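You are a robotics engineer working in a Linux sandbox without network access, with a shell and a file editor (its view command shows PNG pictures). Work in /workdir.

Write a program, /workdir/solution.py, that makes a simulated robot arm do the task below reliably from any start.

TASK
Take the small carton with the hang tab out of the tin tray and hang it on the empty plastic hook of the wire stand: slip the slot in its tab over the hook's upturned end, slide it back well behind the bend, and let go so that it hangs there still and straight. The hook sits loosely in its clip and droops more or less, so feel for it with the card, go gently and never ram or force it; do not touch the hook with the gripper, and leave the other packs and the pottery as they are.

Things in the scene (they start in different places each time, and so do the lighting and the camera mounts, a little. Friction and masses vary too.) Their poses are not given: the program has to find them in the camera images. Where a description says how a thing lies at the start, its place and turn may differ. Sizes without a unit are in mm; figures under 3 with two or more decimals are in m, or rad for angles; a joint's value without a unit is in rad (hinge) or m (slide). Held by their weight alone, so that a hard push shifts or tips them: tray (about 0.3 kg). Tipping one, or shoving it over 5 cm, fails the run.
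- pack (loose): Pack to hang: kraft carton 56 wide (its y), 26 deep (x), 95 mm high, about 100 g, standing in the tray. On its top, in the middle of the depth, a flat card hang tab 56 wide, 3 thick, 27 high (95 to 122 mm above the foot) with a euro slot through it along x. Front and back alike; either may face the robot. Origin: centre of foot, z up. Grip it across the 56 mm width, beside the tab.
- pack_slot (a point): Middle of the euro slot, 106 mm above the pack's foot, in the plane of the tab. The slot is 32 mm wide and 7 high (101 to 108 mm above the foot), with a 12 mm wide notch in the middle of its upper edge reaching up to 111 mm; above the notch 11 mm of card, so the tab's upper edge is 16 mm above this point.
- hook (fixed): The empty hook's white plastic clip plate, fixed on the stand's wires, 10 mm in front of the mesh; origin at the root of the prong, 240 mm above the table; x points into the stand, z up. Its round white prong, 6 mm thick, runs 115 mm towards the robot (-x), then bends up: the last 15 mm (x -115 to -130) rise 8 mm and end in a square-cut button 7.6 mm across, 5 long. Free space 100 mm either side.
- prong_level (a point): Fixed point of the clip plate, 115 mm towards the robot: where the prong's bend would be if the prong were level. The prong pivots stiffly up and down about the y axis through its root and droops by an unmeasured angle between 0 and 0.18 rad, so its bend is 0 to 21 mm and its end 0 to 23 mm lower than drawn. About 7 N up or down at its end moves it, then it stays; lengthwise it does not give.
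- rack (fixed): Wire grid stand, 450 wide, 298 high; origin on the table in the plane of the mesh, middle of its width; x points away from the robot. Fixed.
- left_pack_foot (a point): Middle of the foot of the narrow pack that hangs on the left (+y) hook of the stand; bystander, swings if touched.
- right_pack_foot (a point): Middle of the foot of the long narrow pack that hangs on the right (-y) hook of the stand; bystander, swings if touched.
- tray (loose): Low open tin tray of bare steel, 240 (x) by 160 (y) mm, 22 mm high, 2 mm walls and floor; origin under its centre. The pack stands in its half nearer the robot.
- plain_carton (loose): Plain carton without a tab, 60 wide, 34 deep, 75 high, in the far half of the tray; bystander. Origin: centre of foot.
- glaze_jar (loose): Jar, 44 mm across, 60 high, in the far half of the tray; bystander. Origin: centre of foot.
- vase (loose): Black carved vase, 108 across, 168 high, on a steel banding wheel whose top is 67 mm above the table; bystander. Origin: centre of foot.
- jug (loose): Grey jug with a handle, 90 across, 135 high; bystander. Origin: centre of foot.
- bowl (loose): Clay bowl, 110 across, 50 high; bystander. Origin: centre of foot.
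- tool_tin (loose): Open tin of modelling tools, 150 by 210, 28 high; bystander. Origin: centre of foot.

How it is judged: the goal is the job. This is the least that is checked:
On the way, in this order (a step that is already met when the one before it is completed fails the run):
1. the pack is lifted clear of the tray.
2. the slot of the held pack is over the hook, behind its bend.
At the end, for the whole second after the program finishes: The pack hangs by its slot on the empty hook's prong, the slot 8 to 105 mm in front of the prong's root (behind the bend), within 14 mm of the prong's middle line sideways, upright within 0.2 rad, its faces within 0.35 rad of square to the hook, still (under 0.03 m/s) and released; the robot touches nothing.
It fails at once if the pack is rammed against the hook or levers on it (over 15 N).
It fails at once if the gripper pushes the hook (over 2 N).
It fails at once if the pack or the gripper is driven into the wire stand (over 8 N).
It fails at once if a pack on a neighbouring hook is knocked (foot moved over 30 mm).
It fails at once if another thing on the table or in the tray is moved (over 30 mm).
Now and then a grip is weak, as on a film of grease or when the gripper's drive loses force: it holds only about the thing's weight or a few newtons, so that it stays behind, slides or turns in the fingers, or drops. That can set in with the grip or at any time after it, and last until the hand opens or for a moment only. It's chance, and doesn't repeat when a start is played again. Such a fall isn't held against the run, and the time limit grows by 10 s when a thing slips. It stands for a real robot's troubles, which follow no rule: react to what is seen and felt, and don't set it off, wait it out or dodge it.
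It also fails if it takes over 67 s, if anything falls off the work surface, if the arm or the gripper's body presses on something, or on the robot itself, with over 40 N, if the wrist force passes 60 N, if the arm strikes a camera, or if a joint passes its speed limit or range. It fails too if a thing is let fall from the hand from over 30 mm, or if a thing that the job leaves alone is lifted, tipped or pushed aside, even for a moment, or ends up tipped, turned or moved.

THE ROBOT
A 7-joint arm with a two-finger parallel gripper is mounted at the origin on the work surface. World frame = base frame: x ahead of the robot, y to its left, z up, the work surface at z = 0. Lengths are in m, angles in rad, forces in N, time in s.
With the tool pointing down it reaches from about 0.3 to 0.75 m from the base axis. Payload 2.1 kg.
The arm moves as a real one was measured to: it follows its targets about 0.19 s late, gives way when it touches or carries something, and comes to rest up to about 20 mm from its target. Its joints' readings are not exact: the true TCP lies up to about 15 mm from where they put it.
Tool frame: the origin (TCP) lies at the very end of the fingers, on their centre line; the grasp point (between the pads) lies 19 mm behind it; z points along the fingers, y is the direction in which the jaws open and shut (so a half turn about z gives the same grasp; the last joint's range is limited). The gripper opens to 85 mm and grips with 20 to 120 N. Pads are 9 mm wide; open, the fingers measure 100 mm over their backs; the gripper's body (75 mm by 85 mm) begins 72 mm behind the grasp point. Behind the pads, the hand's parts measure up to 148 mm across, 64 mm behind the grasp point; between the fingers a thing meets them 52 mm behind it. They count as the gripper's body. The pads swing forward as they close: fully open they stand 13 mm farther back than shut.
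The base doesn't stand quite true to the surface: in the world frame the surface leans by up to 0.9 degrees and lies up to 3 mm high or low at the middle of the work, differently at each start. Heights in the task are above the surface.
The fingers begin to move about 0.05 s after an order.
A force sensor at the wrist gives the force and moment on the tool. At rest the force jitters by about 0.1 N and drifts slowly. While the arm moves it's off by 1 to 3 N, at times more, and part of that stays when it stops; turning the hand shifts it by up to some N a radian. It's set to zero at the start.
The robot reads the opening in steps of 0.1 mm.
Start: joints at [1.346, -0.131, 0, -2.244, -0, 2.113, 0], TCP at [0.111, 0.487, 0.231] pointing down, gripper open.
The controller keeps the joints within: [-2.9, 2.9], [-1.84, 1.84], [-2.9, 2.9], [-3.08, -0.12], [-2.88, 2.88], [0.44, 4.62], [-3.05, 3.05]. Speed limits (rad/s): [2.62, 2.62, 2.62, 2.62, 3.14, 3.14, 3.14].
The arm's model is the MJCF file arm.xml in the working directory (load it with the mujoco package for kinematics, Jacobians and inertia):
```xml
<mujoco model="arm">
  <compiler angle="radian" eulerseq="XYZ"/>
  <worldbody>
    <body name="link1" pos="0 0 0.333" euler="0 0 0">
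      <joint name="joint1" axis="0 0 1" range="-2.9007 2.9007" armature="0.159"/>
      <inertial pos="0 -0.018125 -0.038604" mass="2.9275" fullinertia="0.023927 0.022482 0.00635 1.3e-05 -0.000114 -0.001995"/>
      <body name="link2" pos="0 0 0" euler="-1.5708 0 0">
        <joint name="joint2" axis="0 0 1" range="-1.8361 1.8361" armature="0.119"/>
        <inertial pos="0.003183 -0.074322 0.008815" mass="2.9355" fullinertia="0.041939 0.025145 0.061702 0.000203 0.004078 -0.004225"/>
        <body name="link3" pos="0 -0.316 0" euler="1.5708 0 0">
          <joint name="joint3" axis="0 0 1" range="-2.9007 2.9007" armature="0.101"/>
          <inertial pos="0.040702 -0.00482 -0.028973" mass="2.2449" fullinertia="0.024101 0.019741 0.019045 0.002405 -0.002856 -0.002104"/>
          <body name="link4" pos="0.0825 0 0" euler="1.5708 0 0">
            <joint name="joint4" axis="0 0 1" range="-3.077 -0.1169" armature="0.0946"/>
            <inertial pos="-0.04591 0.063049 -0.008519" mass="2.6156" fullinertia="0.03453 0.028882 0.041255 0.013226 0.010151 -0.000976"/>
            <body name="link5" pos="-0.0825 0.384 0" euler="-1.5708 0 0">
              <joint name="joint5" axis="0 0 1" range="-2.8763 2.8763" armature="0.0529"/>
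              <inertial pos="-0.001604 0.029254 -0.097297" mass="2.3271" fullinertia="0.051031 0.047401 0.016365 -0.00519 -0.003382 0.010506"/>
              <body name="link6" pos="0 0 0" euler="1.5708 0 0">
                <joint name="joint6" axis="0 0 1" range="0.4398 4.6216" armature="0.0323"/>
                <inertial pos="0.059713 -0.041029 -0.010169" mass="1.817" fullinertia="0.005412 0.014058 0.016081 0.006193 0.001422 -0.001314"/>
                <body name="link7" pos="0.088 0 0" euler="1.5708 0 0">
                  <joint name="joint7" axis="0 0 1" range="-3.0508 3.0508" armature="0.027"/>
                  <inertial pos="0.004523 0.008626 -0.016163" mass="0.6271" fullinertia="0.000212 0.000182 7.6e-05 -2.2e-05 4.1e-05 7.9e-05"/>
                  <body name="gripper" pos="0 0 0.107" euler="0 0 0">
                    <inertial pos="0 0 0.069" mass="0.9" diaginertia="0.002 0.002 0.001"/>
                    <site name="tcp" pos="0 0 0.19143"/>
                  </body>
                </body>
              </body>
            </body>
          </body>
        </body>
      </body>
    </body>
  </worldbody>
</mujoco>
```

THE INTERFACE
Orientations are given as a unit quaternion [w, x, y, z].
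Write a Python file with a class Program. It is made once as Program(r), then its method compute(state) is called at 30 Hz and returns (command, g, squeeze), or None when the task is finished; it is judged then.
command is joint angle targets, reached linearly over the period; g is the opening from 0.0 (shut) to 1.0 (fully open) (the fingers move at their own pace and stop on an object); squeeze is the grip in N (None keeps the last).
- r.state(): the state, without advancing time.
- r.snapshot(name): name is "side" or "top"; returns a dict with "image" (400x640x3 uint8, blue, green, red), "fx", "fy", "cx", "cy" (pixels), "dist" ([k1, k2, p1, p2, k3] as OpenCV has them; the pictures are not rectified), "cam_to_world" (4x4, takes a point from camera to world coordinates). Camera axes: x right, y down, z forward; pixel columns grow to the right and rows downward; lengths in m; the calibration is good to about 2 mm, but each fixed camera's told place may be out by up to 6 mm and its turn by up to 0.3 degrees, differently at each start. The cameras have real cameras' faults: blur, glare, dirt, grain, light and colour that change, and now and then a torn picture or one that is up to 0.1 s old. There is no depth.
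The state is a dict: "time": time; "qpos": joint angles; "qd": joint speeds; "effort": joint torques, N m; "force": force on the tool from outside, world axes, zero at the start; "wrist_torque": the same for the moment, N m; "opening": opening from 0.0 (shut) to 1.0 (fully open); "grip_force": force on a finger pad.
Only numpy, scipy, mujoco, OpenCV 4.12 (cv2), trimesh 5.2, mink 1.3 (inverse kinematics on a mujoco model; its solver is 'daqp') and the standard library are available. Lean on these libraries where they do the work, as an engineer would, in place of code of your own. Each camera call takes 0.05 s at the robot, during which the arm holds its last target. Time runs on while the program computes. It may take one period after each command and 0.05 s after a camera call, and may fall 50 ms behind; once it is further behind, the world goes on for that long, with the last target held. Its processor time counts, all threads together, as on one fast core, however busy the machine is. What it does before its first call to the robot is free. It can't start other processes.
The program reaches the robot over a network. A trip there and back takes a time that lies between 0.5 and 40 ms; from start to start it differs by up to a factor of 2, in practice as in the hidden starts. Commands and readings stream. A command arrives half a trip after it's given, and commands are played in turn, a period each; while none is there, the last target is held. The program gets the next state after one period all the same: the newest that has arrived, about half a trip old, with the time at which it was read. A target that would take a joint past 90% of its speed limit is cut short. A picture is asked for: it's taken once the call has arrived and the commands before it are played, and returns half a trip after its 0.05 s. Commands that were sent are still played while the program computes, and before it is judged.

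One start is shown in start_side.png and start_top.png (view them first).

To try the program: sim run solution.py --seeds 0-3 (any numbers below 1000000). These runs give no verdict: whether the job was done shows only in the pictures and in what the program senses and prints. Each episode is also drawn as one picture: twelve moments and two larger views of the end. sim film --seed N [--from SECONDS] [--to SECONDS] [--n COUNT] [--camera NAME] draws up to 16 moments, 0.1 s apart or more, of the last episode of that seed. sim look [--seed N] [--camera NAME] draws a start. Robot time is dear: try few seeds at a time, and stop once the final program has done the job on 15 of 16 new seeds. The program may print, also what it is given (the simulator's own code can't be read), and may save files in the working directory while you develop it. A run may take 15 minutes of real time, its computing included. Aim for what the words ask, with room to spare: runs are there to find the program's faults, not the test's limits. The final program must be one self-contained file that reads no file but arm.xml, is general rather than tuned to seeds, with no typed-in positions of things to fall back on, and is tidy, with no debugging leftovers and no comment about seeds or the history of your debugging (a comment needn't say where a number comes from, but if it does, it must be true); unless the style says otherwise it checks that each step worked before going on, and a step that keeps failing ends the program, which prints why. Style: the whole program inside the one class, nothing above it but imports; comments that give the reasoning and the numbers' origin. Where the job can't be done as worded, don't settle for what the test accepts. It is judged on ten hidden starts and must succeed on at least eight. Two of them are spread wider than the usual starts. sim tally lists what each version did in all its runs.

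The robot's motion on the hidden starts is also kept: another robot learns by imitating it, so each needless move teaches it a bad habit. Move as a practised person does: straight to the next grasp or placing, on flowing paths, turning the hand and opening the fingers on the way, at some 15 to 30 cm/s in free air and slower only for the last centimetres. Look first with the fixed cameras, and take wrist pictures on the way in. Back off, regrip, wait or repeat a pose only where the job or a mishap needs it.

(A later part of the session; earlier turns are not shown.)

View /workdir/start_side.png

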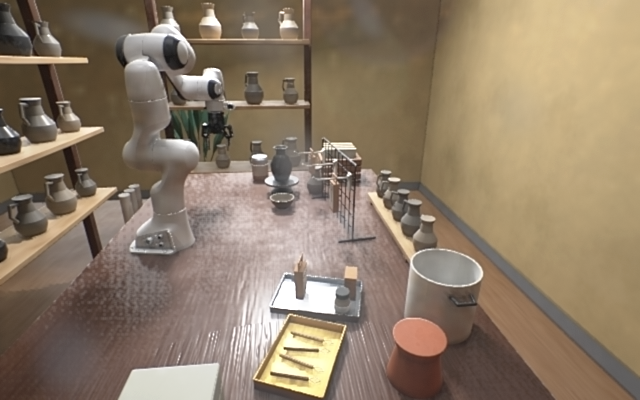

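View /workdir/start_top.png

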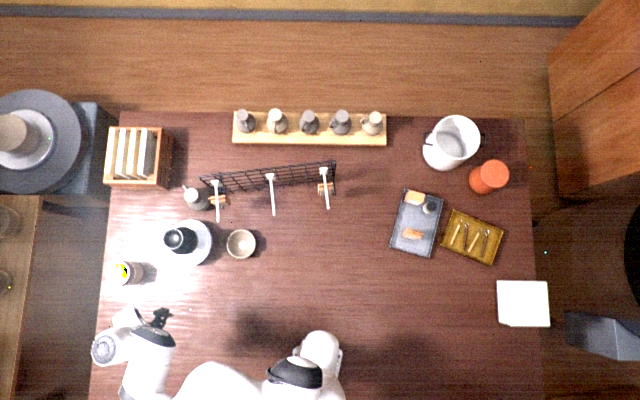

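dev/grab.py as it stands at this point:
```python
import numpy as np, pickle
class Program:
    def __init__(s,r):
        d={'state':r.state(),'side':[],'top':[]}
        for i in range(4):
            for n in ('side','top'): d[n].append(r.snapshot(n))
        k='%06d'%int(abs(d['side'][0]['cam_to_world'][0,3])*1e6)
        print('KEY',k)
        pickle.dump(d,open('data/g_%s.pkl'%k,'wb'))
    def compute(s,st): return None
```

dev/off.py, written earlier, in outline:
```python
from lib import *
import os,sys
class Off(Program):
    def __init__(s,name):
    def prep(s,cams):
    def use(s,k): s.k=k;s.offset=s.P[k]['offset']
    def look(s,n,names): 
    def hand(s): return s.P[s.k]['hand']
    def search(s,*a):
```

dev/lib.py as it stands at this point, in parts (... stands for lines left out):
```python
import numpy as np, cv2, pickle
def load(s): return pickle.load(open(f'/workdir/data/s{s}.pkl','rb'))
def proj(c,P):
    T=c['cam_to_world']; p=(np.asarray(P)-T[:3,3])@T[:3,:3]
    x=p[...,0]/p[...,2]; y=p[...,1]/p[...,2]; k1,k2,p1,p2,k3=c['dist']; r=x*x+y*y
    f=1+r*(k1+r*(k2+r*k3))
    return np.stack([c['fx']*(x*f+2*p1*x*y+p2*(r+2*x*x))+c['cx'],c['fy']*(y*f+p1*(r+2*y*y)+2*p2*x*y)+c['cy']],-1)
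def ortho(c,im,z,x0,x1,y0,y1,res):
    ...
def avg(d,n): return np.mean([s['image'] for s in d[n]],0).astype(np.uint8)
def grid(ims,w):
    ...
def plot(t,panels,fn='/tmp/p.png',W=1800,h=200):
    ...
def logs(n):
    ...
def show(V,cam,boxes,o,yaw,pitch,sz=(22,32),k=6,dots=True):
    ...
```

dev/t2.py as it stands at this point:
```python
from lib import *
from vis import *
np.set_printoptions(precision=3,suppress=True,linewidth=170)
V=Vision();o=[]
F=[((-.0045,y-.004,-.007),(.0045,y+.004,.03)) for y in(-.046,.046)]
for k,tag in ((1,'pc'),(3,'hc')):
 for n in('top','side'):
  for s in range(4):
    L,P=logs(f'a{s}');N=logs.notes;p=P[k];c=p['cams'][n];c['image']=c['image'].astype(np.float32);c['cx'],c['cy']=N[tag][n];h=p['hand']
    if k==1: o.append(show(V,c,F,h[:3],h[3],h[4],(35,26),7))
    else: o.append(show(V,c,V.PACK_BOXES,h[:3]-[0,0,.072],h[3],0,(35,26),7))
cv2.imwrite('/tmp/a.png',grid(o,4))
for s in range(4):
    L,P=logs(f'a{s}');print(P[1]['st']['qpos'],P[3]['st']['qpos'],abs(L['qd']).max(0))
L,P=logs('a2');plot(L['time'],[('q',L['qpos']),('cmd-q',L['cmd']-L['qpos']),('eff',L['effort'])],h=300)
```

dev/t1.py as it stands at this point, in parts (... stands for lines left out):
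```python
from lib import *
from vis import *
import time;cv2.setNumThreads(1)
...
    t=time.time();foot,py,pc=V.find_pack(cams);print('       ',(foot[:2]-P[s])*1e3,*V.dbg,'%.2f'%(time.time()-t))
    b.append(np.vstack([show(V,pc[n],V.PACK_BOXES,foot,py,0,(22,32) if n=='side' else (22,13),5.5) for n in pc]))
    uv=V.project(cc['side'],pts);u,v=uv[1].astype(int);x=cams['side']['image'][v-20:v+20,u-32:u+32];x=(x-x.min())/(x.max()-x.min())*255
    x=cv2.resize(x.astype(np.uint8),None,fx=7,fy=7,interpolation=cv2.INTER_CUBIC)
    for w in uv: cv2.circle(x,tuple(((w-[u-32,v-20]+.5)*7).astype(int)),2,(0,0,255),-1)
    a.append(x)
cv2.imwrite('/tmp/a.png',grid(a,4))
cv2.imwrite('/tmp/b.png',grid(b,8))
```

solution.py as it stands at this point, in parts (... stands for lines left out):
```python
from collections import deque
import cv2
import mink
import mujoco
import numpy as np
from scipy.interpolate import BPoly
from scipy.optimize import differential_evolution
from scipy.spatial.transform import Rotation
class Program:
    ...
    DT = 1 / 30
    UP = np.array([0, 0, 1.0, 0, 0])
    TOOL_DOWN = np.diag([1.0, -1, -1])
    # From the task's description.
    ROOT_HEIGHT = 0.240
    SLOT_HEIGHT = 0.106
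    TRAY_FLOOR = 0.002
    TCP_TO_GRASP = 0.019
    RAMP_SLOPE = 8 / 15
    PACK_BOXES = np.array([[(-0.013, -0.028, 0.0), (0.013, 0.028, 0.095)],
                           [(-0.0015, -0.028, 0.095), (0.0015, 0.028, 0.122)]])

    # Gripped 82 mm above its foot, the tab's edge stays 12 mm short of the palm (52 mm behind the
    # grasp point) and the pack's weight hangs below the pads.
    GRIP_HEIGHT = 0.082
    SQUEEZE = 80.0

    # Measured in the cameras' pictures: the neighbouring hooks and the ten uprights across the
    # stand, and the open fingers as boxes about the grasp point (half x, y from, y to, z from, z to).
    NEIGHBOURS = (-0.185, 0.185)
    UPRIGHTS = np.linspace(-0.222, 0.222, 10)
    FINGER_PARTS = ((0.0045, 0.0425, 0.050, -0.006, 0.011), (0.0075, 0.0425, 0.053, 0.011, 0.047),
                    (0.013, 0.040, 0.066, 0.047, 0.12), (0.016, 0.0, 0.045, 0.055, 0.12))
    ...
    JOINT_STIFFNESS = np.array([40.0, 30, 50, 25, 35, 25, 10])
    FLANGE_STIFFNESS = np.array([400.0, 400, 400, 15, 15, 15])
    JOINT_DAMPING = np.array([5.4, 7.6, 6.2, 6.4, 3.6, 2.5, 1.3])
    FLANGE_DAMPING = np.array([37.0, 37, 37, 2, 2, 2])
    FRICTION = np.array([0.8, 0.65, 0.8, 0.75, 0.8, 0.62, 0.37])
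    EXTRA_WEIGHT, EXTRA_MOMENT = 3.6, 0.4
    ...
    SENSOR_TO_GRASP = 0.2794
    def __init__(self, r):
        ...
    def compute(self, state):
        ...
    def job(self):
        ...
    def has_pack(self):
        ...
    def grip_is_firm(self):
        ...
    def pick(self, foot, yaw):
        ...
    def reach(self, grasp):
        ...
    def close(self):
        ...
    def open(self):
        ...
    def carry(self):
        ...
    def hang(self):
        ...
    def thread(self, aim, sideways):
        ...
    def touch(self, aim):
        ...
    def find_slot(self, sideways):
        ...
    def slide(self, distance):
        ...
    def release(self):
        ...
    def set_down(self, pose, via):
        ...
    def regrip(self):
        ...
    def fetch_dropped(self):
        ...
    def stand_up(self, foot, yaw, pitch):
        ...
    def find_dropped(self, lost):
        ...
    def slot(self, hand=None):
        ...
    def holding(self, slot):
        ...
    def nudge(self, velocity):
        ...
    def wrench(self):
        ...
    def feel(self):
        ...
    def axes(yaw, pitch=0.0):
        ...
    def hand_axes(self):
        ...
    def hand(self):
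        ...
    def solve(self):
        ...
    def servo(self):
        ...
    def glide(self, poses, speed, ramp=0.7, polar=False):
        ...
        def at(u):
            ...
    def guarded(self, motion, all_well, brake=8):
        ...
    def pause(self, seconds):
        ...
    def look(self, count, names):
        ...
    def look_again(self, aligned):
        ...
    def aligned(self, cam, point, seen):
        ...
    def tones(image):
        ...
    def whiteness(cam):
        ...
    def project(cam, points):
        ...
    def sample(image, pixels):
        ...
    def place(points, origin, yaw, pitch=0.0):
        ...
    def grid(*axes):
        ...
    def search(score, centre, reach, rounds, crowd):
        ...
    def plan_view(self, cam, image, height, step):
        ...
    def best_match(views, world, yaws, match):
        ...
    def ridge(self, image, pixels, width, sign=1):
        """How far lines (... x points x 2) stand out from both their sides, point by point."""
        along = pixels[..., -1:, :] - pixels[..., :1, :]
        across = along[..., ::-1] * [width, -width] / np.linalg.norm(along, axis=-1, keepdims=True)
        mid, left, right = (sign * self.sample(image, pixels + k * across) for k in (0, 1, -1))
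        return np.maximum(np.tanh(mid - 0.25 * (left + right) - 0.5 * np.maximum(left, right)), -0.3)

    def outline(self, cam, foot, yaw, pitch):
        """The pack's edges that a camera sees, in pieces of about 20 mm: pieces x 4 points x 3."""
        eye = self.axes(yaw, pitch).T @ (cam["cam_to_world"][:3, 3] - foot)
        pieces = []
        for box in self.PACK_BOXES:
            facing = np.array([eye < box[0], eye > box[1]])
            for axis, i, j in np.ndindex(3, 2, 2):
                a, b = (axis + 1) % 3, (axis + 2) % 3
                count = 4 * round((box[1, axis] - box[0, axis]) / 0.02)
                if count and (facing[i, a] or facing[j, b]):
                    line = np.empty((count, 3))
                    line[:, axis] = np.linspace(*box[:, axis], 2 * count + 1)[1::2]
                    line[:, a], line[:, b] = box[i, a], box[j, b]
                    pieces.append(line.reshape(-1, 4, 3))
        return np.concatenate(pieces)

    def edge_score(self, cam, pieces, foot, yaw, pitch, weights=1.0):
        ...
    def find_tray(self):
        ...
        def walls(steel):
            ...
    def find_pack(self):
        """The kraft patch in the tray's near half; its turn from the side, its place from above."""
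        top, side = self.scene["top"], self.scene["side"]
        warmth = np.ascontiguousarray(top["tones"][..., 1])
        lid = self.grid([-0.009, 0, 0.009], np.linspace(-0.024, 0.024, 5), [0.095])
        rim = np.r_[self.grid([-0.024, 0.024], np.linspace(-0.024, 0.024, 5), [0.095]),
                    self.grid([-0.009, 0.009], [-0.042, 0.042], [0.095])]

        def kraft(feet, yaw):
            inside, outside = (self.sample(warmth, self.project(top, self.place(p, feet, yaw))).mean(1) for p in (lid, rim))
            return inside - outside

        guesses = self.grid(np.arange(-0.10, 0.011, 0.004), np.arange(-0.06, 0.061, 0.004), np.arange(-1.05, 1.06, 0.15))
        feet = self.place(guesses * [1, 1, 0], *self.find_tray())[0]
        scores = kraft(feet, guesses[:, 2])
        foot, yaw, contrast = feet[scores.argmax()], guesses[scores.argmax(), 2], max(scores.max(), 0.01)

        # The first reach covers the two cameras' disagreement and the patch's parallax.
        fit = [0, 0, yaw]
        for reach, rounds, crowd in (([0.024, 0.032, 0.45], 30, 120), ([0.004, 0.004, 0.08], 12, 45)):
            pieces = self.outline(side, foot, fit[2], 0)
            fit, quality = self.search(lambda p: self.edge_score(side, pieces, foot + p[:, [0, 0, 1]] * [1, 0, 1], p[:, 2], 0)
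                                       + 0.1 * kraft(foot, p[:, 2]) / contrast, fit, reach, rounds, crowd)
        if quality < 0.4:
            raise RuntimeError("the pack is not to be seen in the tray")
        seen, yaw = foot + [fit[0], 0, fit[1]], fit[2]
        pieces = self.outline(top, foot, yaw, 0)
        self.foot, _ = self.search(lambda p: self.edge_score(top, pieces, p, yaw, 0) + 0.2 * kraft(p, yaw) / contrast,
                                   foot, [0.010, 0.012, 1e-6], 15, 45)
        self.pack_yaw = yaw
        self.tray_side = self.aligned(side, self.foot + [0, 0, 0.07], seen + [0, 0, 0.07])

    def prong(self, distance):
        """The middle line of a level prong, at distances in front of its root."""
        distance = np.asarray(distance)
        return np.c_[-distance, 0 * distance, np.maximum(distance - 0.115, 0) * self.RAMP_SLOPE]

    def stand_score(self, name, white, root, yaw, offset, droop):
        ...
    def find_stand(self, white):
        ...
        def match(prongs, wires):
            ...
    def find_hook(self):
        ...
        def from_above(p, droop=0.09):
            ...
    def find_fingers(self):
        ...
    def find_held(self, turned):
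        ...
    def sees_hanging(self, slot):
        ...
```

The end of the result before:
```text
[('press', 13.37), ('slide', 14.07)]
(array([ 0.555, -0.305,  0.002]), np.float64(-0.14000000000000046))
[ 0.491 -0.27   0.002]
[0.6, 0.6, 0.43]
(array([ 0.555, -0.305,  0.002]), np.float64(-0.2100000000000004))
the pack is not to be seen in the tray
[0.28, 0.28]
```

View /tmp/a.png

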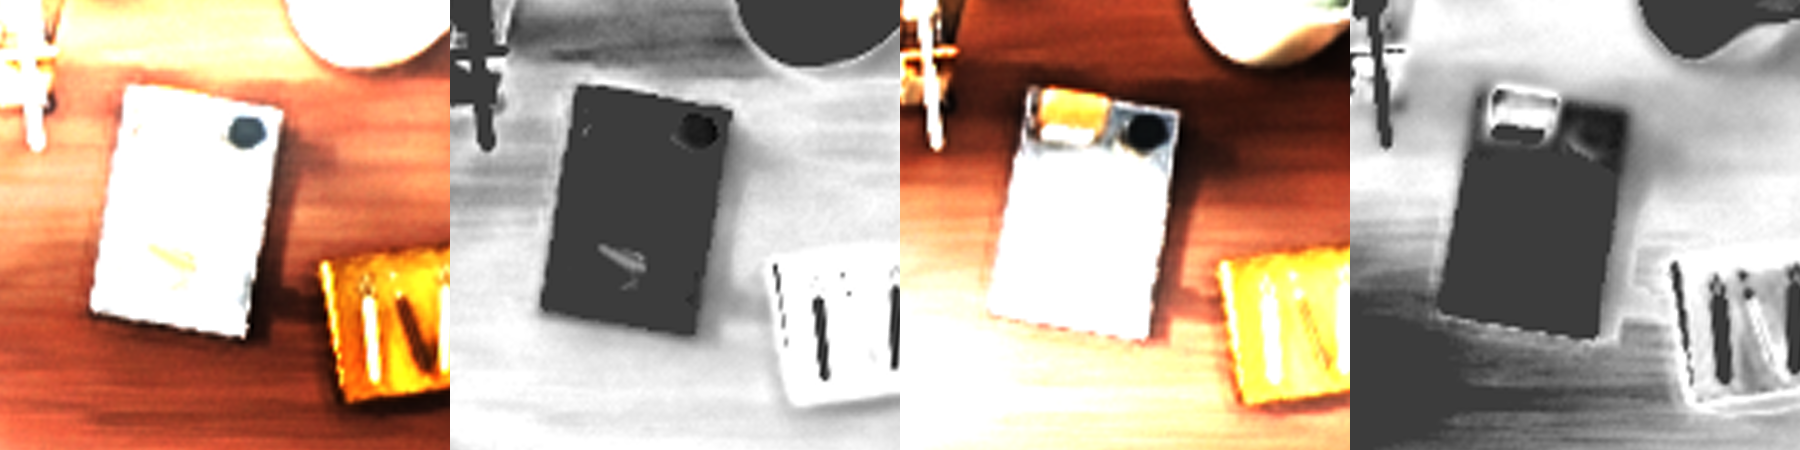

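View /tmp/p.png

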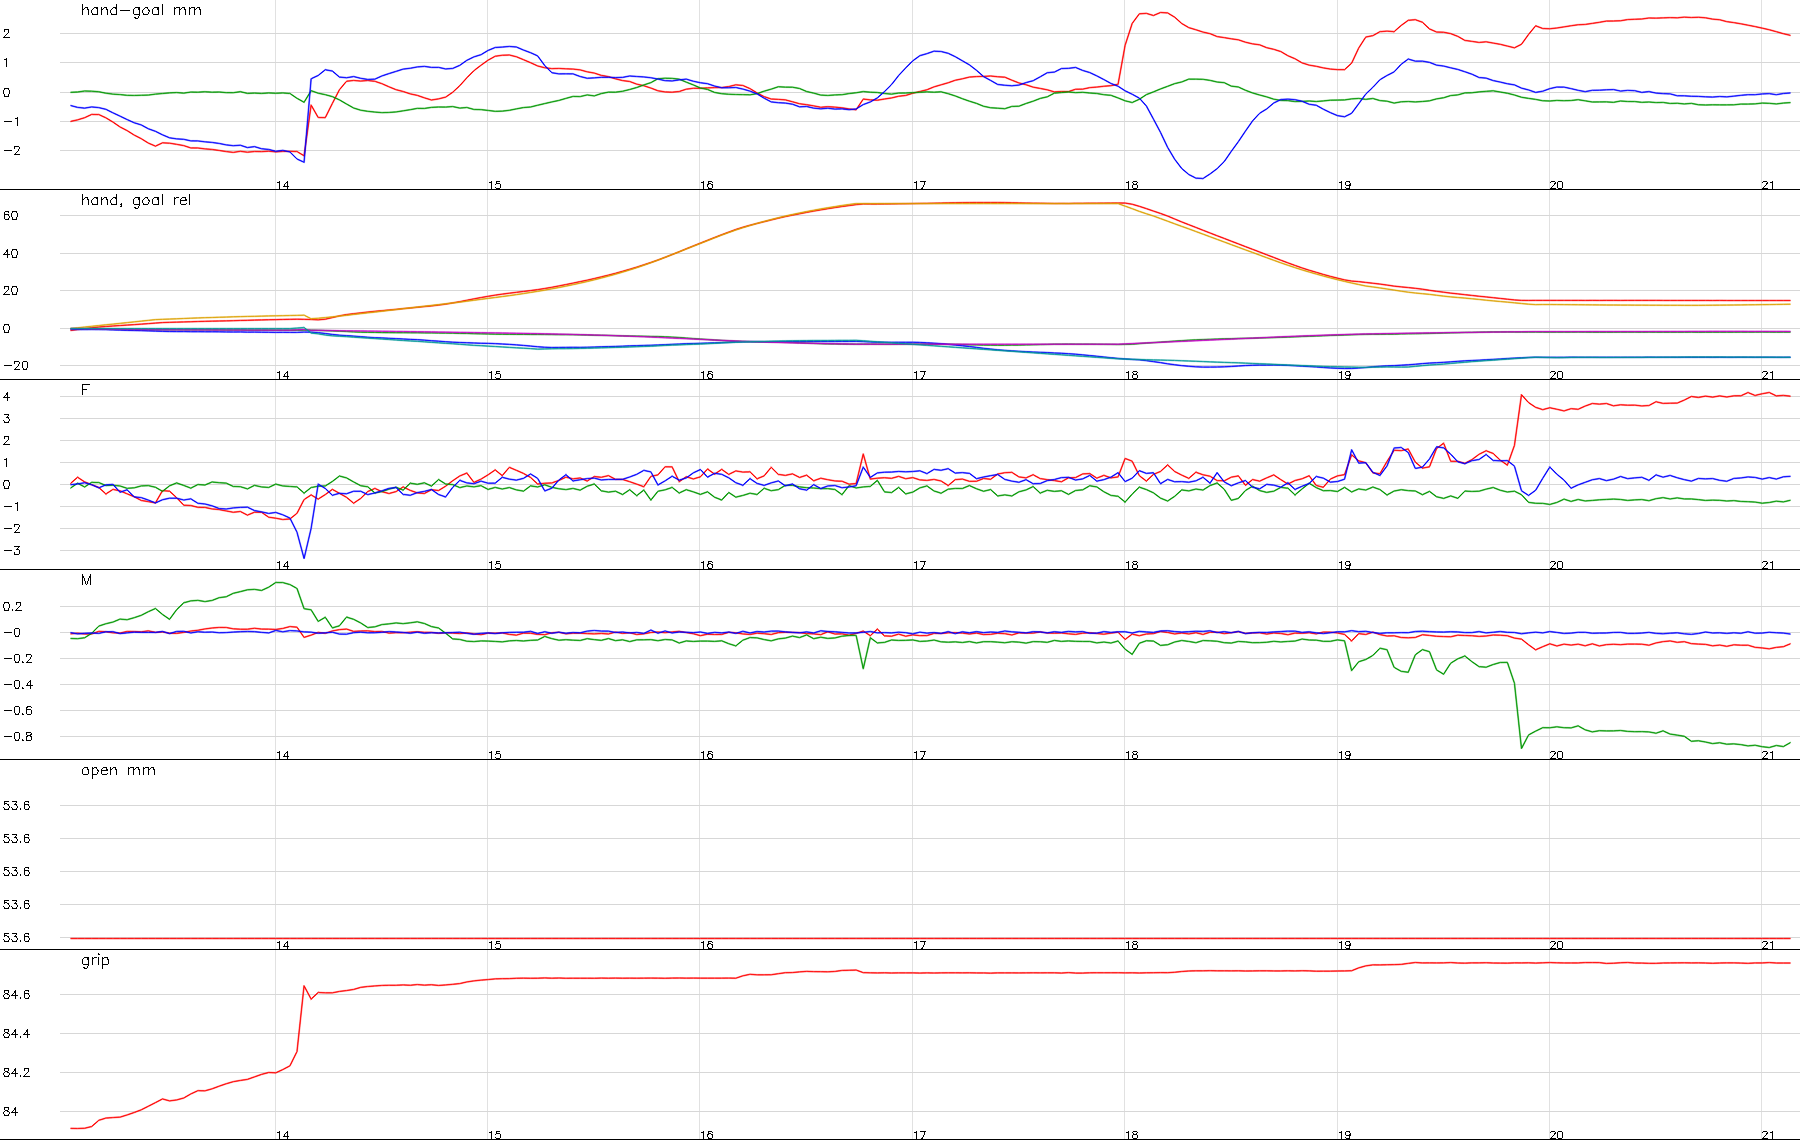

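```bash
cd /workdir; sim run dev/grab.py --seeds 16-47 > /tmp/o.txt; python - <<'E'
import re,os
t=open('/tmp/o.txt').read()
for s,k in re.findall(r'seed (\d+):.*?KEY (\d+)',t,re.S): os.rename(f'data/g_{k}.pkl',f'data/s{s}.pkl')
E
python - <<'E'
s=open('solution.py').read()
s=s.replace('''def outline(self, cam, foot, yaw, pitch):
        """The pack's edges that a camera sees,''','''def outline(self, cam, foot, yaw, pitch, boxes=PACK_BOXES):
        """The edges of boxes that a camera sees,''').replace("for box in self.PACK_BOXES:","for box in boxes:")
s=s.replace('''0.028, 0.122)]])
''','''0.028, 0.122)]])
    TRAY_BOXES = np.array([[(-0.12, -0.08, -0.002), (0.12, 0.08, 0.020)]])
''')
s=s.replace('''        guesses = self.grid(np.arange(-0.10, 0.011, 0.004), np.arange(-0.06, 0.061, 0.004), np.arange(-1.05, 1.06, 0.15))
        feet = self.place(guesses * [1, 1, 0], *self.find_tray())[0]
''','''        tray = self.find_tray()
        guesses = self.grid(np.arange(-0.10, 0.011, 0.004), np.arange(-0.06, 0.061, 0.004), np.arange(-1.05, 1.06, 0.15))
        feet = self.place(guesses * [1, 1, 0], *tray)[0]
''').replace('''        if quality < 0.4:
            raise RuntimeError("the pack is not to be seen in the tray")
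''','''        if quality < 0.5 or contrast < 0.25:
            return self.find_pack_in_glare(*tray)
''')
s=s.replace('''    def prong(self''','''    def find_pack_in_glare(self, tray, tray_yaw):
        """Glare can burn the pack out from above: then the tray ties the two cameras together, and
        the side camera alone finds the pack on the tray's floor."""
        top, side = self.scene["top"], self.scene["side"]
        rim = self.outline(top, tray, tray_yaw, 0, self.TRAY_BOXES)
        fit, _ = self.search(lambda p: self.edge_score(top, rim, tray + p * [1, 1, 0], p[:, 2], 0),
                             [0, 0, tray_yaw], [0.012, 0.012, 0.1], 20, 60)
        tray, tray_yaw = tray + fit * [1, 1, 0], fit[2]
        rim = self.outline(side, tray, tray_yaw, 0, self.TRAY_BOXES)
        (dx, dz), _ = self.search(lambda p: self.edge_score(side, rim, tray + p[:, [0, 0, 1]] * [1, 0, 1], tray_yaw, 0),
                                  [0, 0], [0.024, 0.024], 20, 100)
        self.tray_side = side = self.aligned(side, tray, tray + [dx, 0, dz])

        feet = self.place(self.grid(np.arange(-0.10, 0.011, 0.003), np.arange(-0.06, 0.061, 0.008), [0]), tray, tray_yaw)[0]
        yaws = np.arange(-0.8, 0.81, 0.2)
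        scores = np.array([self.edge_score(side, self.outline(side, tray, yaw, 0), feet, yaw, 0) for yaw in yaws])
        turn, spot = np.unravel_index(scores.argmax(), scores.shape)
        pieces = self.outline(side, feet[spot], yaws[turn], 0)
        fit, quality = self.search(lambda p: self.edge_score(side, pieces, feet[spot] + p * [1, 1, 0], p[:, 2], 0),
                                   [0, 0, yaws[turn]], [0.006, 0.014, 0.25], 20, 60)
        if quality < 0.35:
            raise RuntimeError("the pack is not to be seen in the tray")
        self.foot, self.pack_yaw = feet[spot] + fit * [1, 1, 0], fit[2]

    def prong(self''')
open('solution.py','w').write(s)
E
cd dev; cat > t6.py <<'E'
from off import *
from multiprocessing import Pool
def f(n):
    V=Off(n);txt=n+' '
    try:
        V.find_pack();a,y=V.foot,V.pack_yaw;q=V.q_[:];V.q_=[];im=np.vstack([over(V,V.scene['top'],a,y,0,(20,11),4),over(V,V.tray_side,a,y,0,(20,30),4)])
        V.find_pack_in_glare(*V.find_tray());txt+=f'{a[:2]} {y:.2f} {q} glare {np.round((V.foot-a)[:2]*1e3)} {V.pack_yaw-y:.2f} {V.q_[-1]}';V.q_=[]
    except RuntimeError as e: txt+=str(e);im=np.zeros((328,160,3),np.uint8)
    V.find_hook();txt+=f' | {V.tip} {V.hook_yaw:.2f} {V.droop:.3f} {V.q_}'
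    root=V.tip-V.place(V.prong([.13]),[0,0,0.],V.hook_yaw,-V.droop)[0,0];pts=V.place(V.prong([0,.06,.115,.13]),root,V.hook_yaw,-V.droop)[0]
    c=V.hook_side;uv=V.project(c,pts);u,v=uv[1].astype(int);x=c['image'][v-12:v+12,u-25:u+25];x=(x-x.min())/(x.max()-x.min())*255
    x=cv2.resize(x.astype(np.uint8),None,fx=5,fy=5,interpolation=cv2.INTER_CUBIC)
    for w in uv: cv2.circle(x,tuple(((w-[u-25,v-12]+.5)*5).astype(int)),1,(0,0,255),-1)
    c=V.scene['top'];uv=V.project(c,pts);u,v=uv[1].astype(int);z=c['image'][v-28:v+28,u-62:u+63];z=cv2.resize((255*(z/255)**2).astype(np.uint8),None,fx=2,fy=2,interpolation=2)
    for w in uv: cv2.circle(z,tuple(((w-[u-62,v-28]+.5)*2).astype(int)),1,(0,0,255),-1)
    cv2.putText(z,n,(2,105),0,.5,(0,255,0));return txt,im,np.vstack([z,x])
names=sys.argv[1:] or [f's{i}' for i in range(48) if i!=11]+['c11']
R=Pool(4).map(f,names)
for r in R:print(r[0])
cv2.imwrite('/tmp/a.png',grid([r[1] for r in R],12));cv2.imwrite('/tmp/b.png',grid([r[2] for r in R],8))
E
OMP_NUM_THREADS=1 python t6.py
```

View /tmp/a.png

View /tmp/b.png

```text
s0 [ 0.495 -0.328] -0.09 [0.68, 0.68, 0.83] glare [6. 8.] -0.01 0.58 | [0.53  0.185 0.239] -0.08 0.066 [2.79, 1.78, 2.78]
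s1 [ 0.514 -0.353] 0.32 [0.68, 0.68, 0.83] glare [ 2. -2.] -0.00 0.58 | [0.552 0.141 0.246] -0.10 0.016 [3.52, 2.55, 3.52]
s2 [ 0.452 -0.197] -0.59 [0.66, 0.66, 0.85] glare [1. 9.] 0.07 0.58 | [0.561 0.123 0.242] -0.04 0.046 [2.97, 1.97, 2.97]
s3 [ 0.503 -0.307] 0.01 [0.73, 0.73, 0.86] glare [3. 1.] 0.00 0.62 | [0.558 0.039 0.23 ] 0.05 0.138 [3.1, 1.86, 3.1]
s4 [ 0.501 -0.205] -0.21 [0.65, 0.65, 0.81] glare [-0.  6.] 0.01 0.56 | [0.542 0.195 0.224] -0.11 0.188 [2.96, 1.94, 2.97]
s5 [ 0.448 -0.182] -0.57 [0.69, 0.69, 0.74] glare [ 6. -4.] -0.00 0.59 | [0.531 0.184 0.227] 0.03 0.158 [3.67, 1.64, 3.69]
s6 [ 0.463 -0.373] -0.22 [0.67, 0.67, 0.81] glare [ 1. -0.] -0.00 0.57 | [0.503 0.03  0.236] 0.10 0.092 [2.43, 2.31, 2.43]
s7 [ 0.458 -0.167] 0.31 [0.65, 0.64, 0.84] glare [4. 9.] -0.01 0.55 | [0.529 0.249 0.226] 0.02 0.172 [2.78, 1.96, 2.79]
s8 [ 0.518 -0.35 ] -0.06 [0.66, 0.66, 0.83] glare [3. 3.] -0.04 0.54 | [0.555 0.15  0.23 ] 0.00 0.141 [2.85, 2.09, 2.85]
s9 [ 0.51  -0.267] 0.33 [0.59, 0.59, 0.63] glare [1. 5.] -0.01 0.51 | [0.579 0.115 0.247] -0.09 0.009 [3.07, 1.96, 3.09]
s10 [ 0.483 -0.238] -0.08 [0.64, 0.64, 0.82] glare [ 2. -1.] -0.05 0.56 | [0.543 0.175 0.235] -0.12 0.099 [2.63, 1.75, 2.63]
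s12 [ 0.391 -0.334] -0.40 [0.65, 0.65, 0.87] glare [ 5. -1.] -0.00 0.55 | [0.459 0.25  0.242] -0.06 0.044 [3.74, 2.3, 3.73]
s13 [ 0.51  -0.254] -0.32 [0.64, 0.64, 0.85] glare [4. 6.] -0.01 0.55 | [0.56  0.093 0.236] 0.08 0.090 [3.78, 2.14, 3.78]
s14 [ 0.434 -0.341] 0.15 [0.62, 0.62, 0.78] glare [7. 1.] -0.20 0.51 | [0.535 0.148 0.234] 0.13 0.106 [3.86, 1.89, 3.86]
s15 [ 0.458 -0.3  ] -0.07 [0.77, 0.77, 0.87] glare [3. 2.] -0.00 0.67 | [0.556 0.187 0.247] 0.00 0.007 [4.01, 1.7, 4.02]
s16 [ 0.477 -0.373] -0.06 [0.74, 0.74, 0.88] glare [3. 0.] 0.00 0.64 | [0.549 0.183 0.233] -0.05 0.118 [4.07, 2.27, 4.07]
s17 [ 0.471 -0.313] 0.21 [0.67, 0.67, 0.77] glare [-1.  4.] 0.01 0.57 | [0.506 0.126 0.234] -0.17 0.111 [2.71, 1.84, 2.71]
s18 [ 0.519 -0.324] -0.39 [0.66, 0.65, 0.76] glare [0. 3.] 0.07 0.57 | [0.553 0.064 0.224] 0.02 0.183 [3.2, 1.85, 3.22]
s19 [ 0.481 -0.206] -0.53 [0.67, 0.67, 0.79] glare [-2.  4.] 0.00 0.57 | [0.55  0.073 0.234] 0.04 0.108 [3.44, 1.72, 3.44]
s20 [ 0.448 -0.404] 0.51 [0.72, 0.72, 0.74] glare [ 6. -3.] 0.00 0.59 | [0.52  0.144 0.224] -0.07 0.188 [2.55, 1.97, 2.57]
s21 [ 0.482 -0.269] -0.55 [0.69, 0.69, 0.86] glare [-2.  6.] -0.01 0.59 | [0.541 0.192 0.223] 0.12 0.190 [3.75, 2.02, 3.75]
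s22 [ 0.478 -0.43 ] 0.50 [0.67, 0.67, 0.8] glare [-1. -2.] -0.02 0.57 | [0.523 0.028 0.235] -0.05 0.102 [2.82, 2.43, 2.82]
s23 [ 0.509 -0.362] -0.10 [0.7, 0.7, 0.8] glare [ 5. -5.] -0.05 0.58 | [0.541 0.153 0.238] 0.01 0.074 [3.22, 1.84, 3.22]
s24 [ 0.417 -0.339] 0.00 [0.69, 0.69, 0.84] glare [2. 6.] 0.00 0.59 | [0.552 0.112 0.236] -0.05 0.096 [2.76, 1.73, 2.76]
s25 [ 0.508 -0.311] 0.32 [0.69, 0.69, 0.8] glare [-0.  0.] 0.01 0.59 | [0.561 0.155 0.236] -0.08 0.090 [3.65, 2.17, 3.64]
s26 [ 0.468 -0.312] -0.10 [0.6, 0.6, 0.77] glare [-1.  8.] 0.02 0.5 | [0.52  0.131 0.245] -0.07 0.022 [3.75, 2.13, 3.74]
s27 [ 0.501 -0.234] -0.55 [0.64, 0.64, 0.89] glare [1. 4.] -0.01 0.54 | [0.519 0.136 0.235] 0.06 0.097 [2.65, 1.65, 2.65]
s28 [ 0.482 -0.336] 0.29 [0.67, 0.67, 0.8] glare [0. 2.] 0.00 0.57 | [0.549 0.184 0.234] 0.02 0.111 [2.52, 1.43, 2.52]
s29 [ 0.463 -0.389] 0.02 [0.55, 0.55, 0.83] glare [4. 2.] -0.03 0.45 | [0.512 0.234 0.229] -0.16 0.148 [2.62, 1.37, 2.62]
s30 [ 0.404 -0.22 ] 0.02 [0.69, 0.69, 0.83] glare [-3.  0.] -0.07 0.58 | [0.507 0.037 0.244] -0.00 0.028 [3.8, 2.03, 3.8]
s31 [ 0.51  -0.295] -0.28 [0.51, 0.51, 0.81] glare [-4.  2.] -0.00 0.41 | [0.56  0.218 0.238] -0.13 0.079 [2.67, 2.39, 2.67]
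s32 [ 0.421 -0.184] 0.51 [0.76, 0.75, 0.78] glare [1. 6.] -0.00 0.65 | [0.54  0.207 0.237] -0.12 0.082 [2.98, 1.98, 2.98]
s33 [ 0.5   -0.338] 0.03 [0.61, 0.61, 0.76] glare [1. 2.] -0.00 0.51 | [0.552 0.198 0.232] -0.01 0.126 [3.07, 1.94, 3.07]
s34 [ 0.399 -0.296] 0.34 [0.59, 0.59, 0.78] glare [2. 1.] -0.00 0.49 | [0.501 0.013 0.238] -0.04 0.074 [2.56, 2.34, 2.56]
s35 [ 0.384 -0.245] 0.35 [0.7, 0.7, 0.81] glare [ 3. -1.] -0.01 0.61 | [0.501 0.018 0.232] 0.02 0.120 [3.65, 2.1, 3.65]
s36 [ 0.386 -0.225] 0.35 [0.67, 0.67, 0.81] glare [0. 7.] -0.00 0.57 | [0.48  0.189 0.234] -0.08 0.110 [3.78, 1.96, 3.78]
s37 [ 0.506 -0.246] -0.24 [0.66, 0.66, 0.56] glare [-8.  8.] 0.00 0.56 | [0.555 0.216 0.239] -0.15 0.070 [2.69, 1.71, 2.68]
s38 [ 0.475 -0.372] -0.04 [0.65, 0.64, 0.77] glare [ 2. -2.] 0.03 0.54 | [0.551 0.023 0.225] -0.09 0.175 [3.78, 2.06, 3.8]
s39 the pack is not to be seen in the tray | [0.554 0.174 0.234] 0.07 0.108 [0.33, 0.33, 0.3, 0.11, 0.26, 3.33, 2.1, 3.32]
s40 [ 0.506 -0.243] -0.51 [0.65, 0.65, 0.75] glare [-0.  5.] 0.01 0.56 | [0.539 0.049 0.237] 0.08 0.081 [2.75, 2.4, 2.74]
s41 [ 0.546 -0.339] 0.39 [0.73, 0.73, 0.81] glare [ 4. -2.] -0.01 0.62 | [0.576 0.101 0.227] 0.07 0.160 [3.3, 1.77, 3.3]
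s42 [ 0.444 -0.225] 0.57 [0.69, 0.69, 0.83] glare [1. 4.] -0.00 0.59 | [0.531 0.155 0.245] 0.08 0.025 [3.73, 1.68, 3.75]
s43 [ 0.494 -0.316] 0.08 [0.64, 0.63, 0.8] glare [1. 4.] -0.04 0.53 | [0.533 0.088 0.245] 0.10 0.025 [3.57, 2.08, 3.56]
s44 [ 0.421 -0.239] 0.61 [0.74, 0.74, 0.9] glare [1. 5.] -0.02 0.64 | [0.515 0.149 0.233] -0.01 0.119 [3.31, 1.61, 3.32]
s45 [ 0.519 -0.346] -0.18 [0.66, 0.66, 0.49] glare [1. 6.] -0.01 0.58 | [0.557 0.079 0.224] 0.01 0.185 [2.41, 2.15, 2.42]
s46 [ 0.496 -0.356] -0.03 [0.69, 0.69, 0.79] glare [ 4. -0.] -0.09 0.58 | [0.57  0.067 0.228] -0.04 0.157 [2.92, 1.66, 2.93]
s47 [ 0.45  -0.308] -0.08 [0.7, 0.7, 0.75] glare [-3.  4.] 0.02 0.62 | [0.533 0.163 0.228] 0.09 0.152 [2.78, 1.98, 2.78]
c11 [ 0.498 -0.257] -0.40 [0.28, 0.28, 0.54, 0.43, 0.49] glare [0. 0.] 0.00 0.49 | [0.544 0.108 0.234] 0.08 0.111 [3.45, 2.18, 3.46]
```

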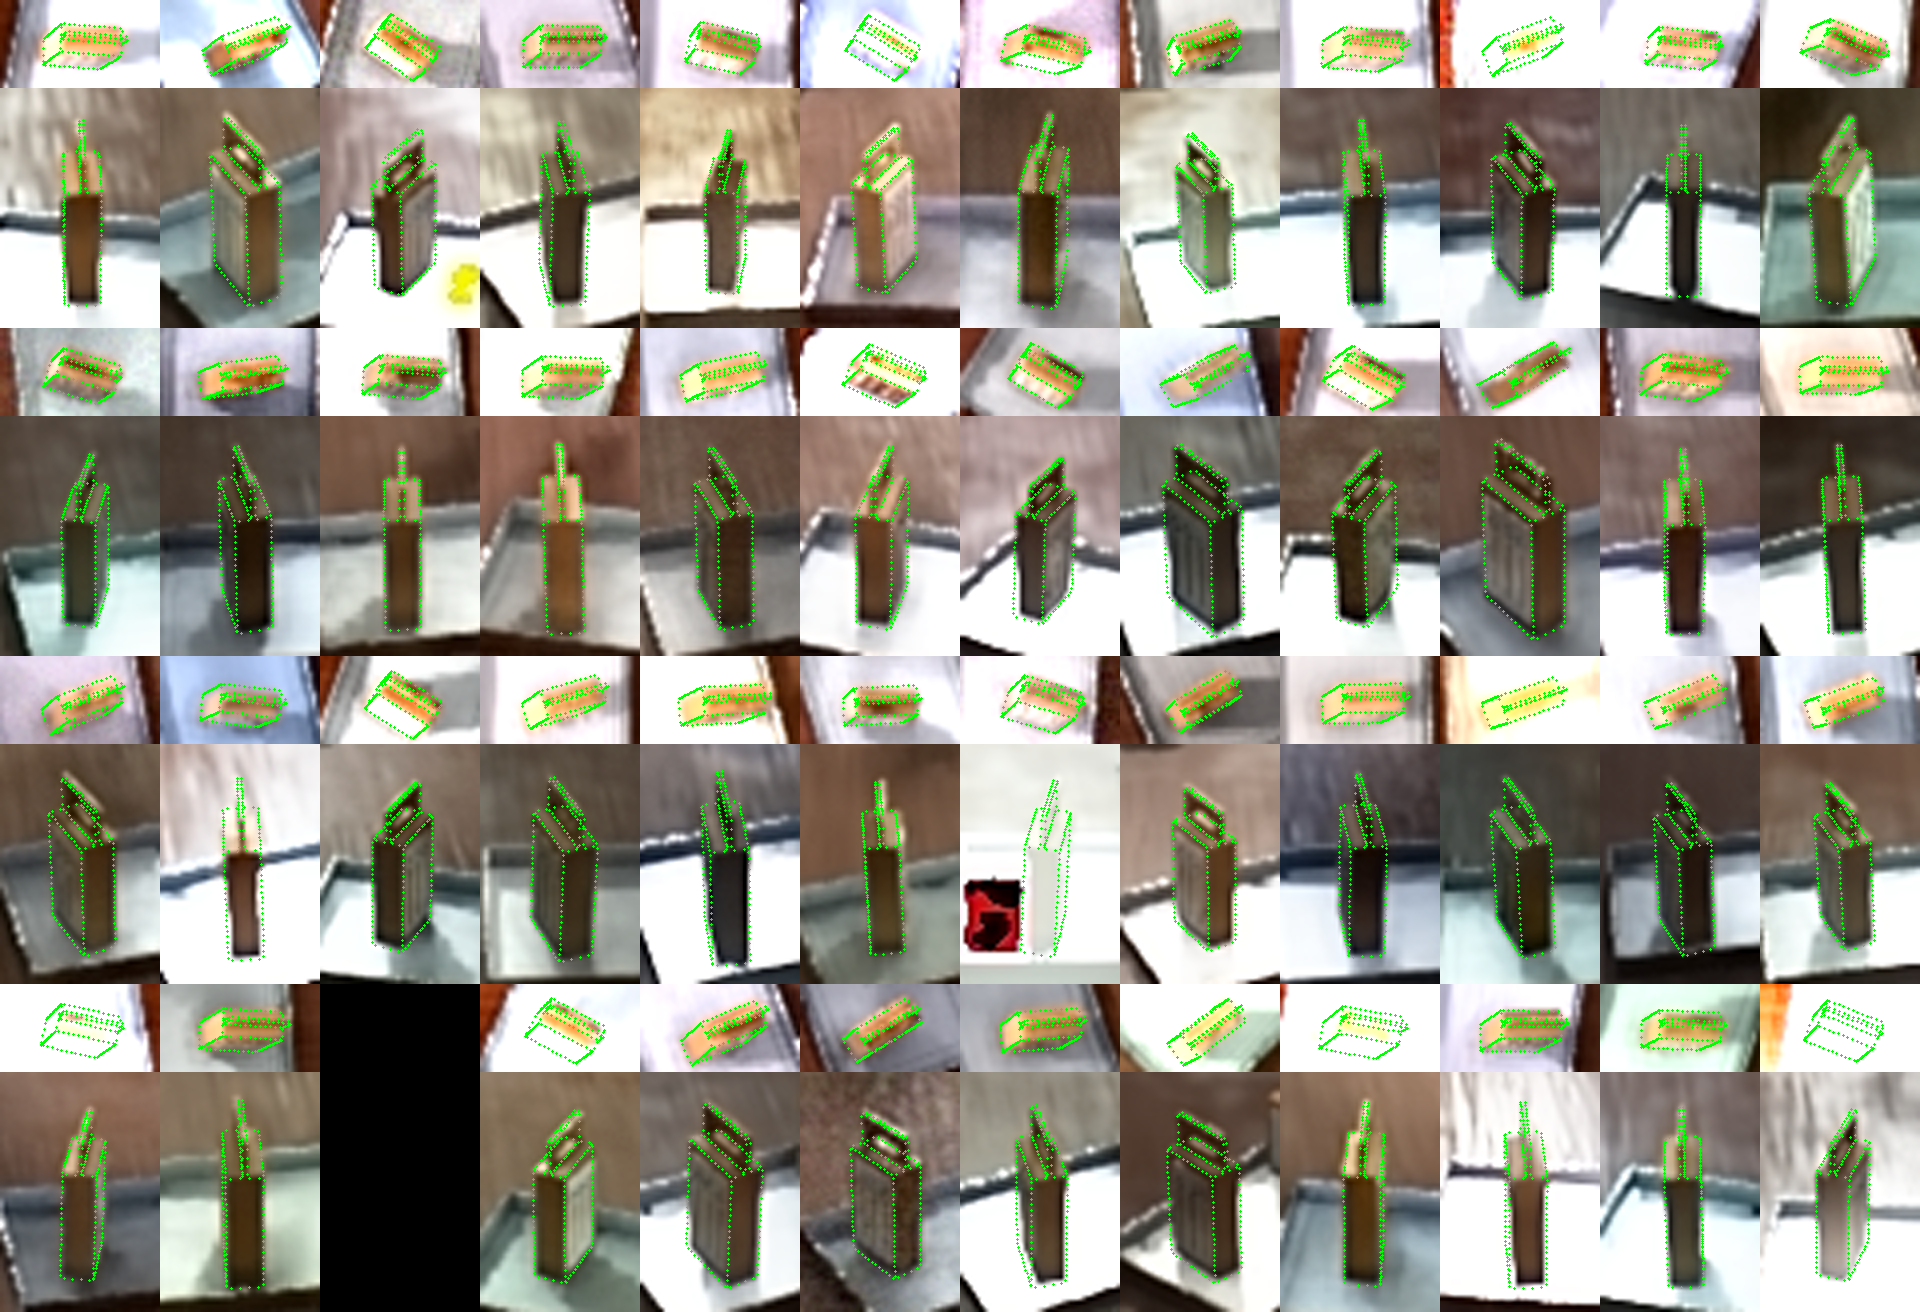

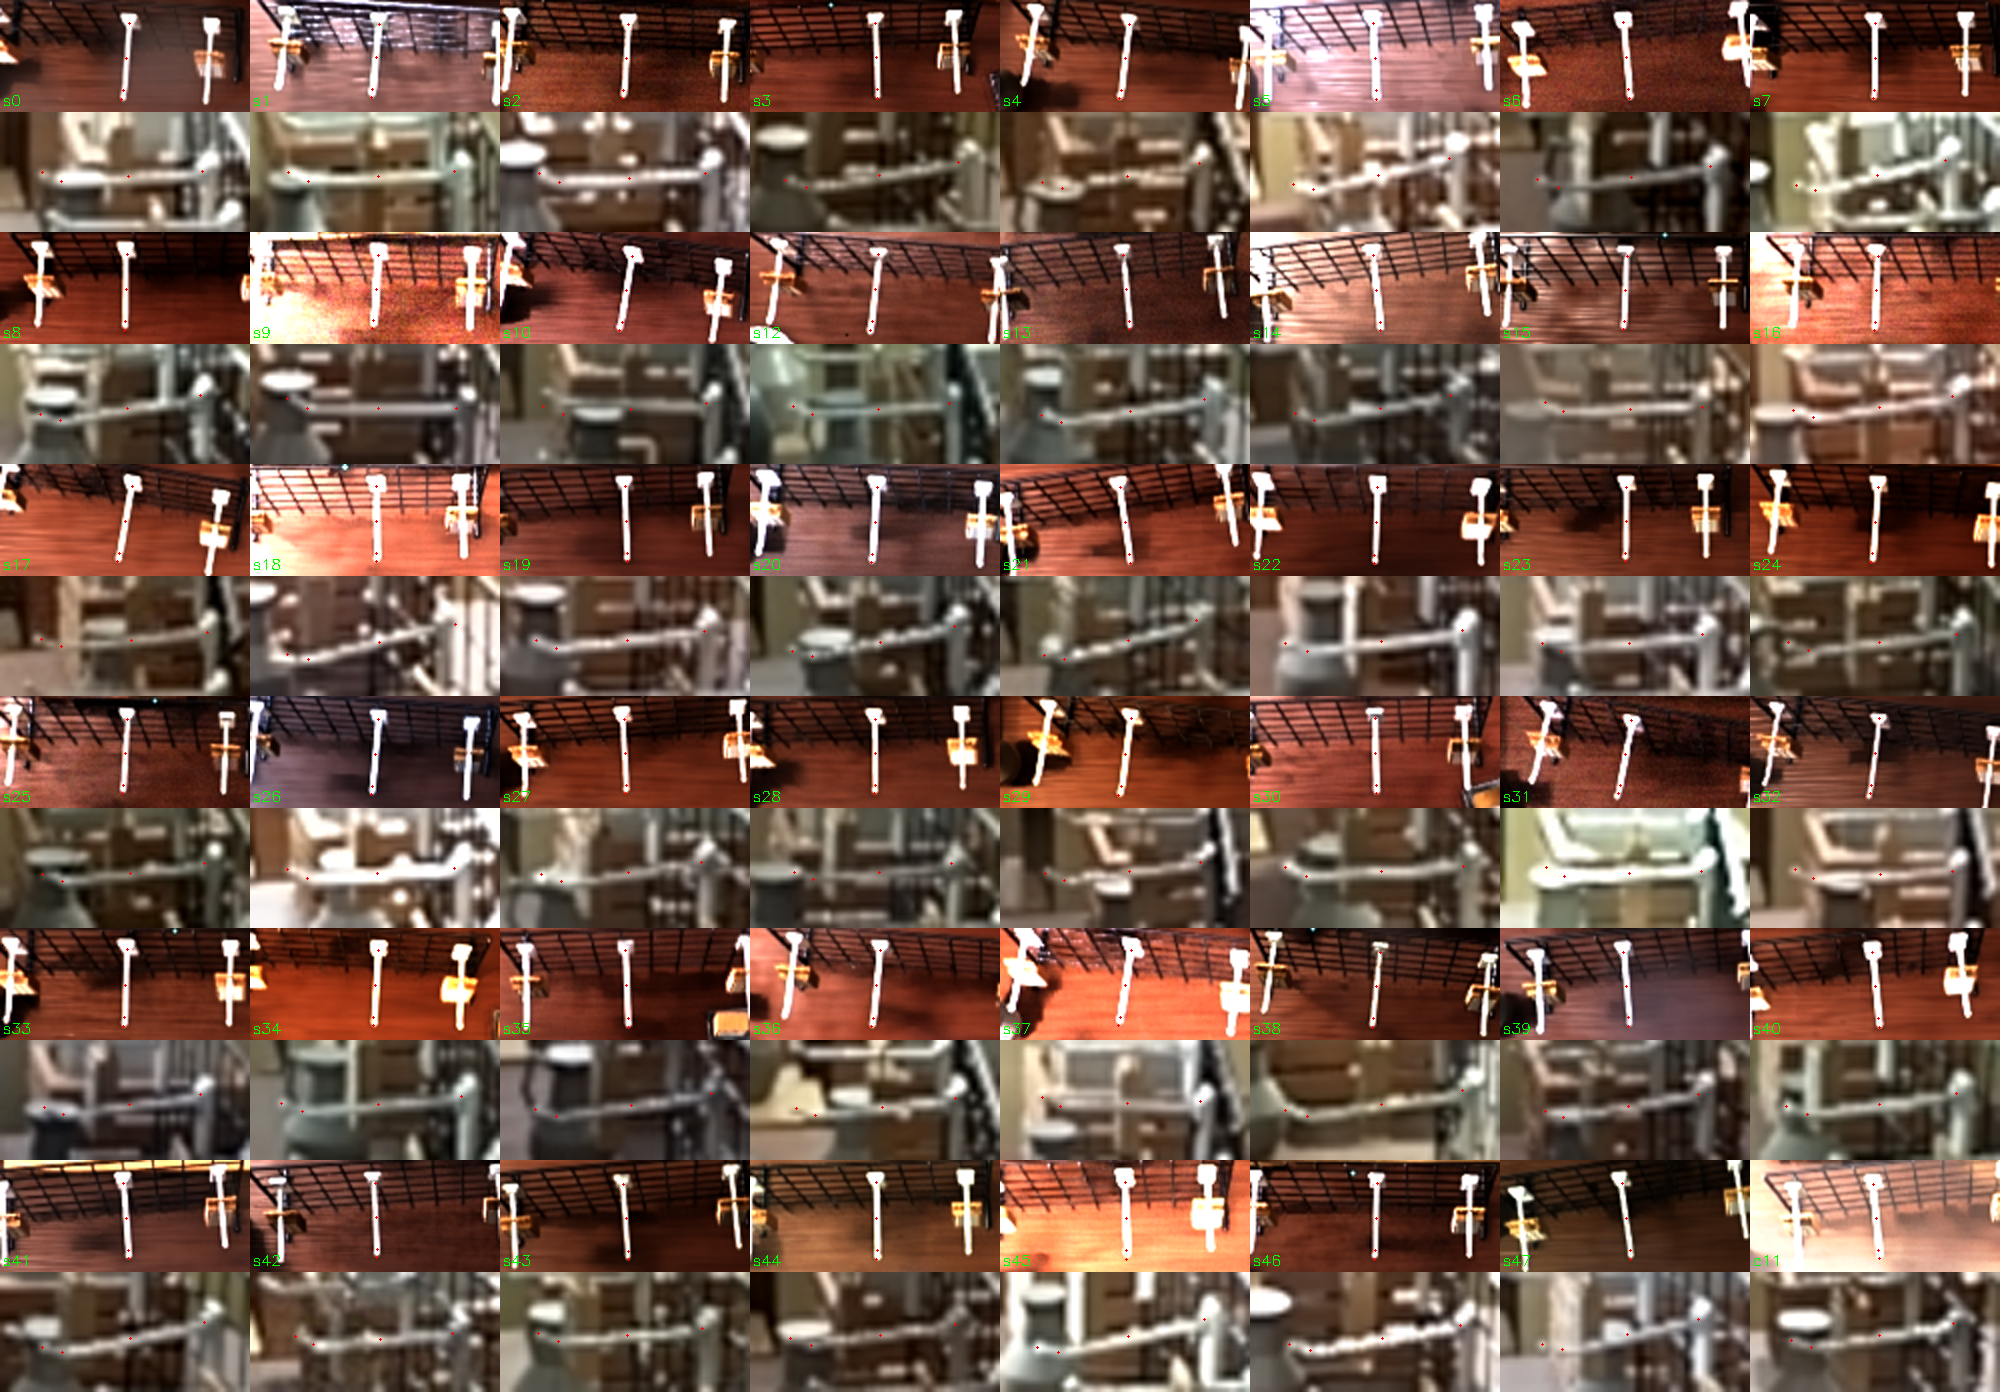

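```bash
cd /workdir/dev; python - <<'E'
from off import *
V=Off('s39');print(V.find_tray());c=V.scene['top']
cv2.imwrite('/tmp/a.png',np.hstack([c['image'].astype(np.uint8),cv2.cvtColor(((.3*c['tones'][...,0]-c['tones'][...,1])*100).clip(0,255).astype(np.uint8),8),V.scene['side']['image'].astype(np.uint8)]))
class W(Off):
    def stand_score(s,name,white,root,yaw,offset,droop):
        o=super().stand_score(name,white,root,yaw,offset,droop)
        if name=='side':
            px=s.project(s.scene[name],s.place(s.prong(np.linspace(.012,.128,30)),root,yaw,-droop))
            t=s.sample(s.scene[name]['tones'],px)
            o=o-s.lam*np.minimum(np.linalg.norm((t-np.median(t,1,keepdims=True))*[1,.5,.5],axis=2),.6).mean(1)
        return o
for n in [f's{i}' for i in range(48)]+['c10','c4','b0']:
    r=[]
    for lam in(0,1.5,3):
        V=W(n);V.lam=lam
        try:V.find_hook()
        except RuntimeError: pass
        r.append(V.project(V.hook_side,V.tip)[1] if hasattr(V,'tip') else 0)
    d=-(np.array(r[1:])-r[0])*3.9
    if abs(d).max()>1.2:print(n,d)
E
```

View /tmp/a.png

```text
(array([ 0.89 , -0.555,  0.002]), np.float64(0.2099999999999994))
s0 [-0.627 -1.315]
s8 [-0.374 -1.318]
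s10 [12.153 12.176]
s16 [-1.369 -1.876]
s21 [0.624 1.518]
s22 [0.429 1.439]
s23 [1.591 3.058]
s24 [-0.903 -2.411]
s27 [-0.818 -2.97 ]
s32 [ 1.18  -2.669]
s36 [-1.419 -1.429]
s47 [-0.569 -1.315]
c10 [12.06  11.416]
b0 [-1.029 -1.428]
```

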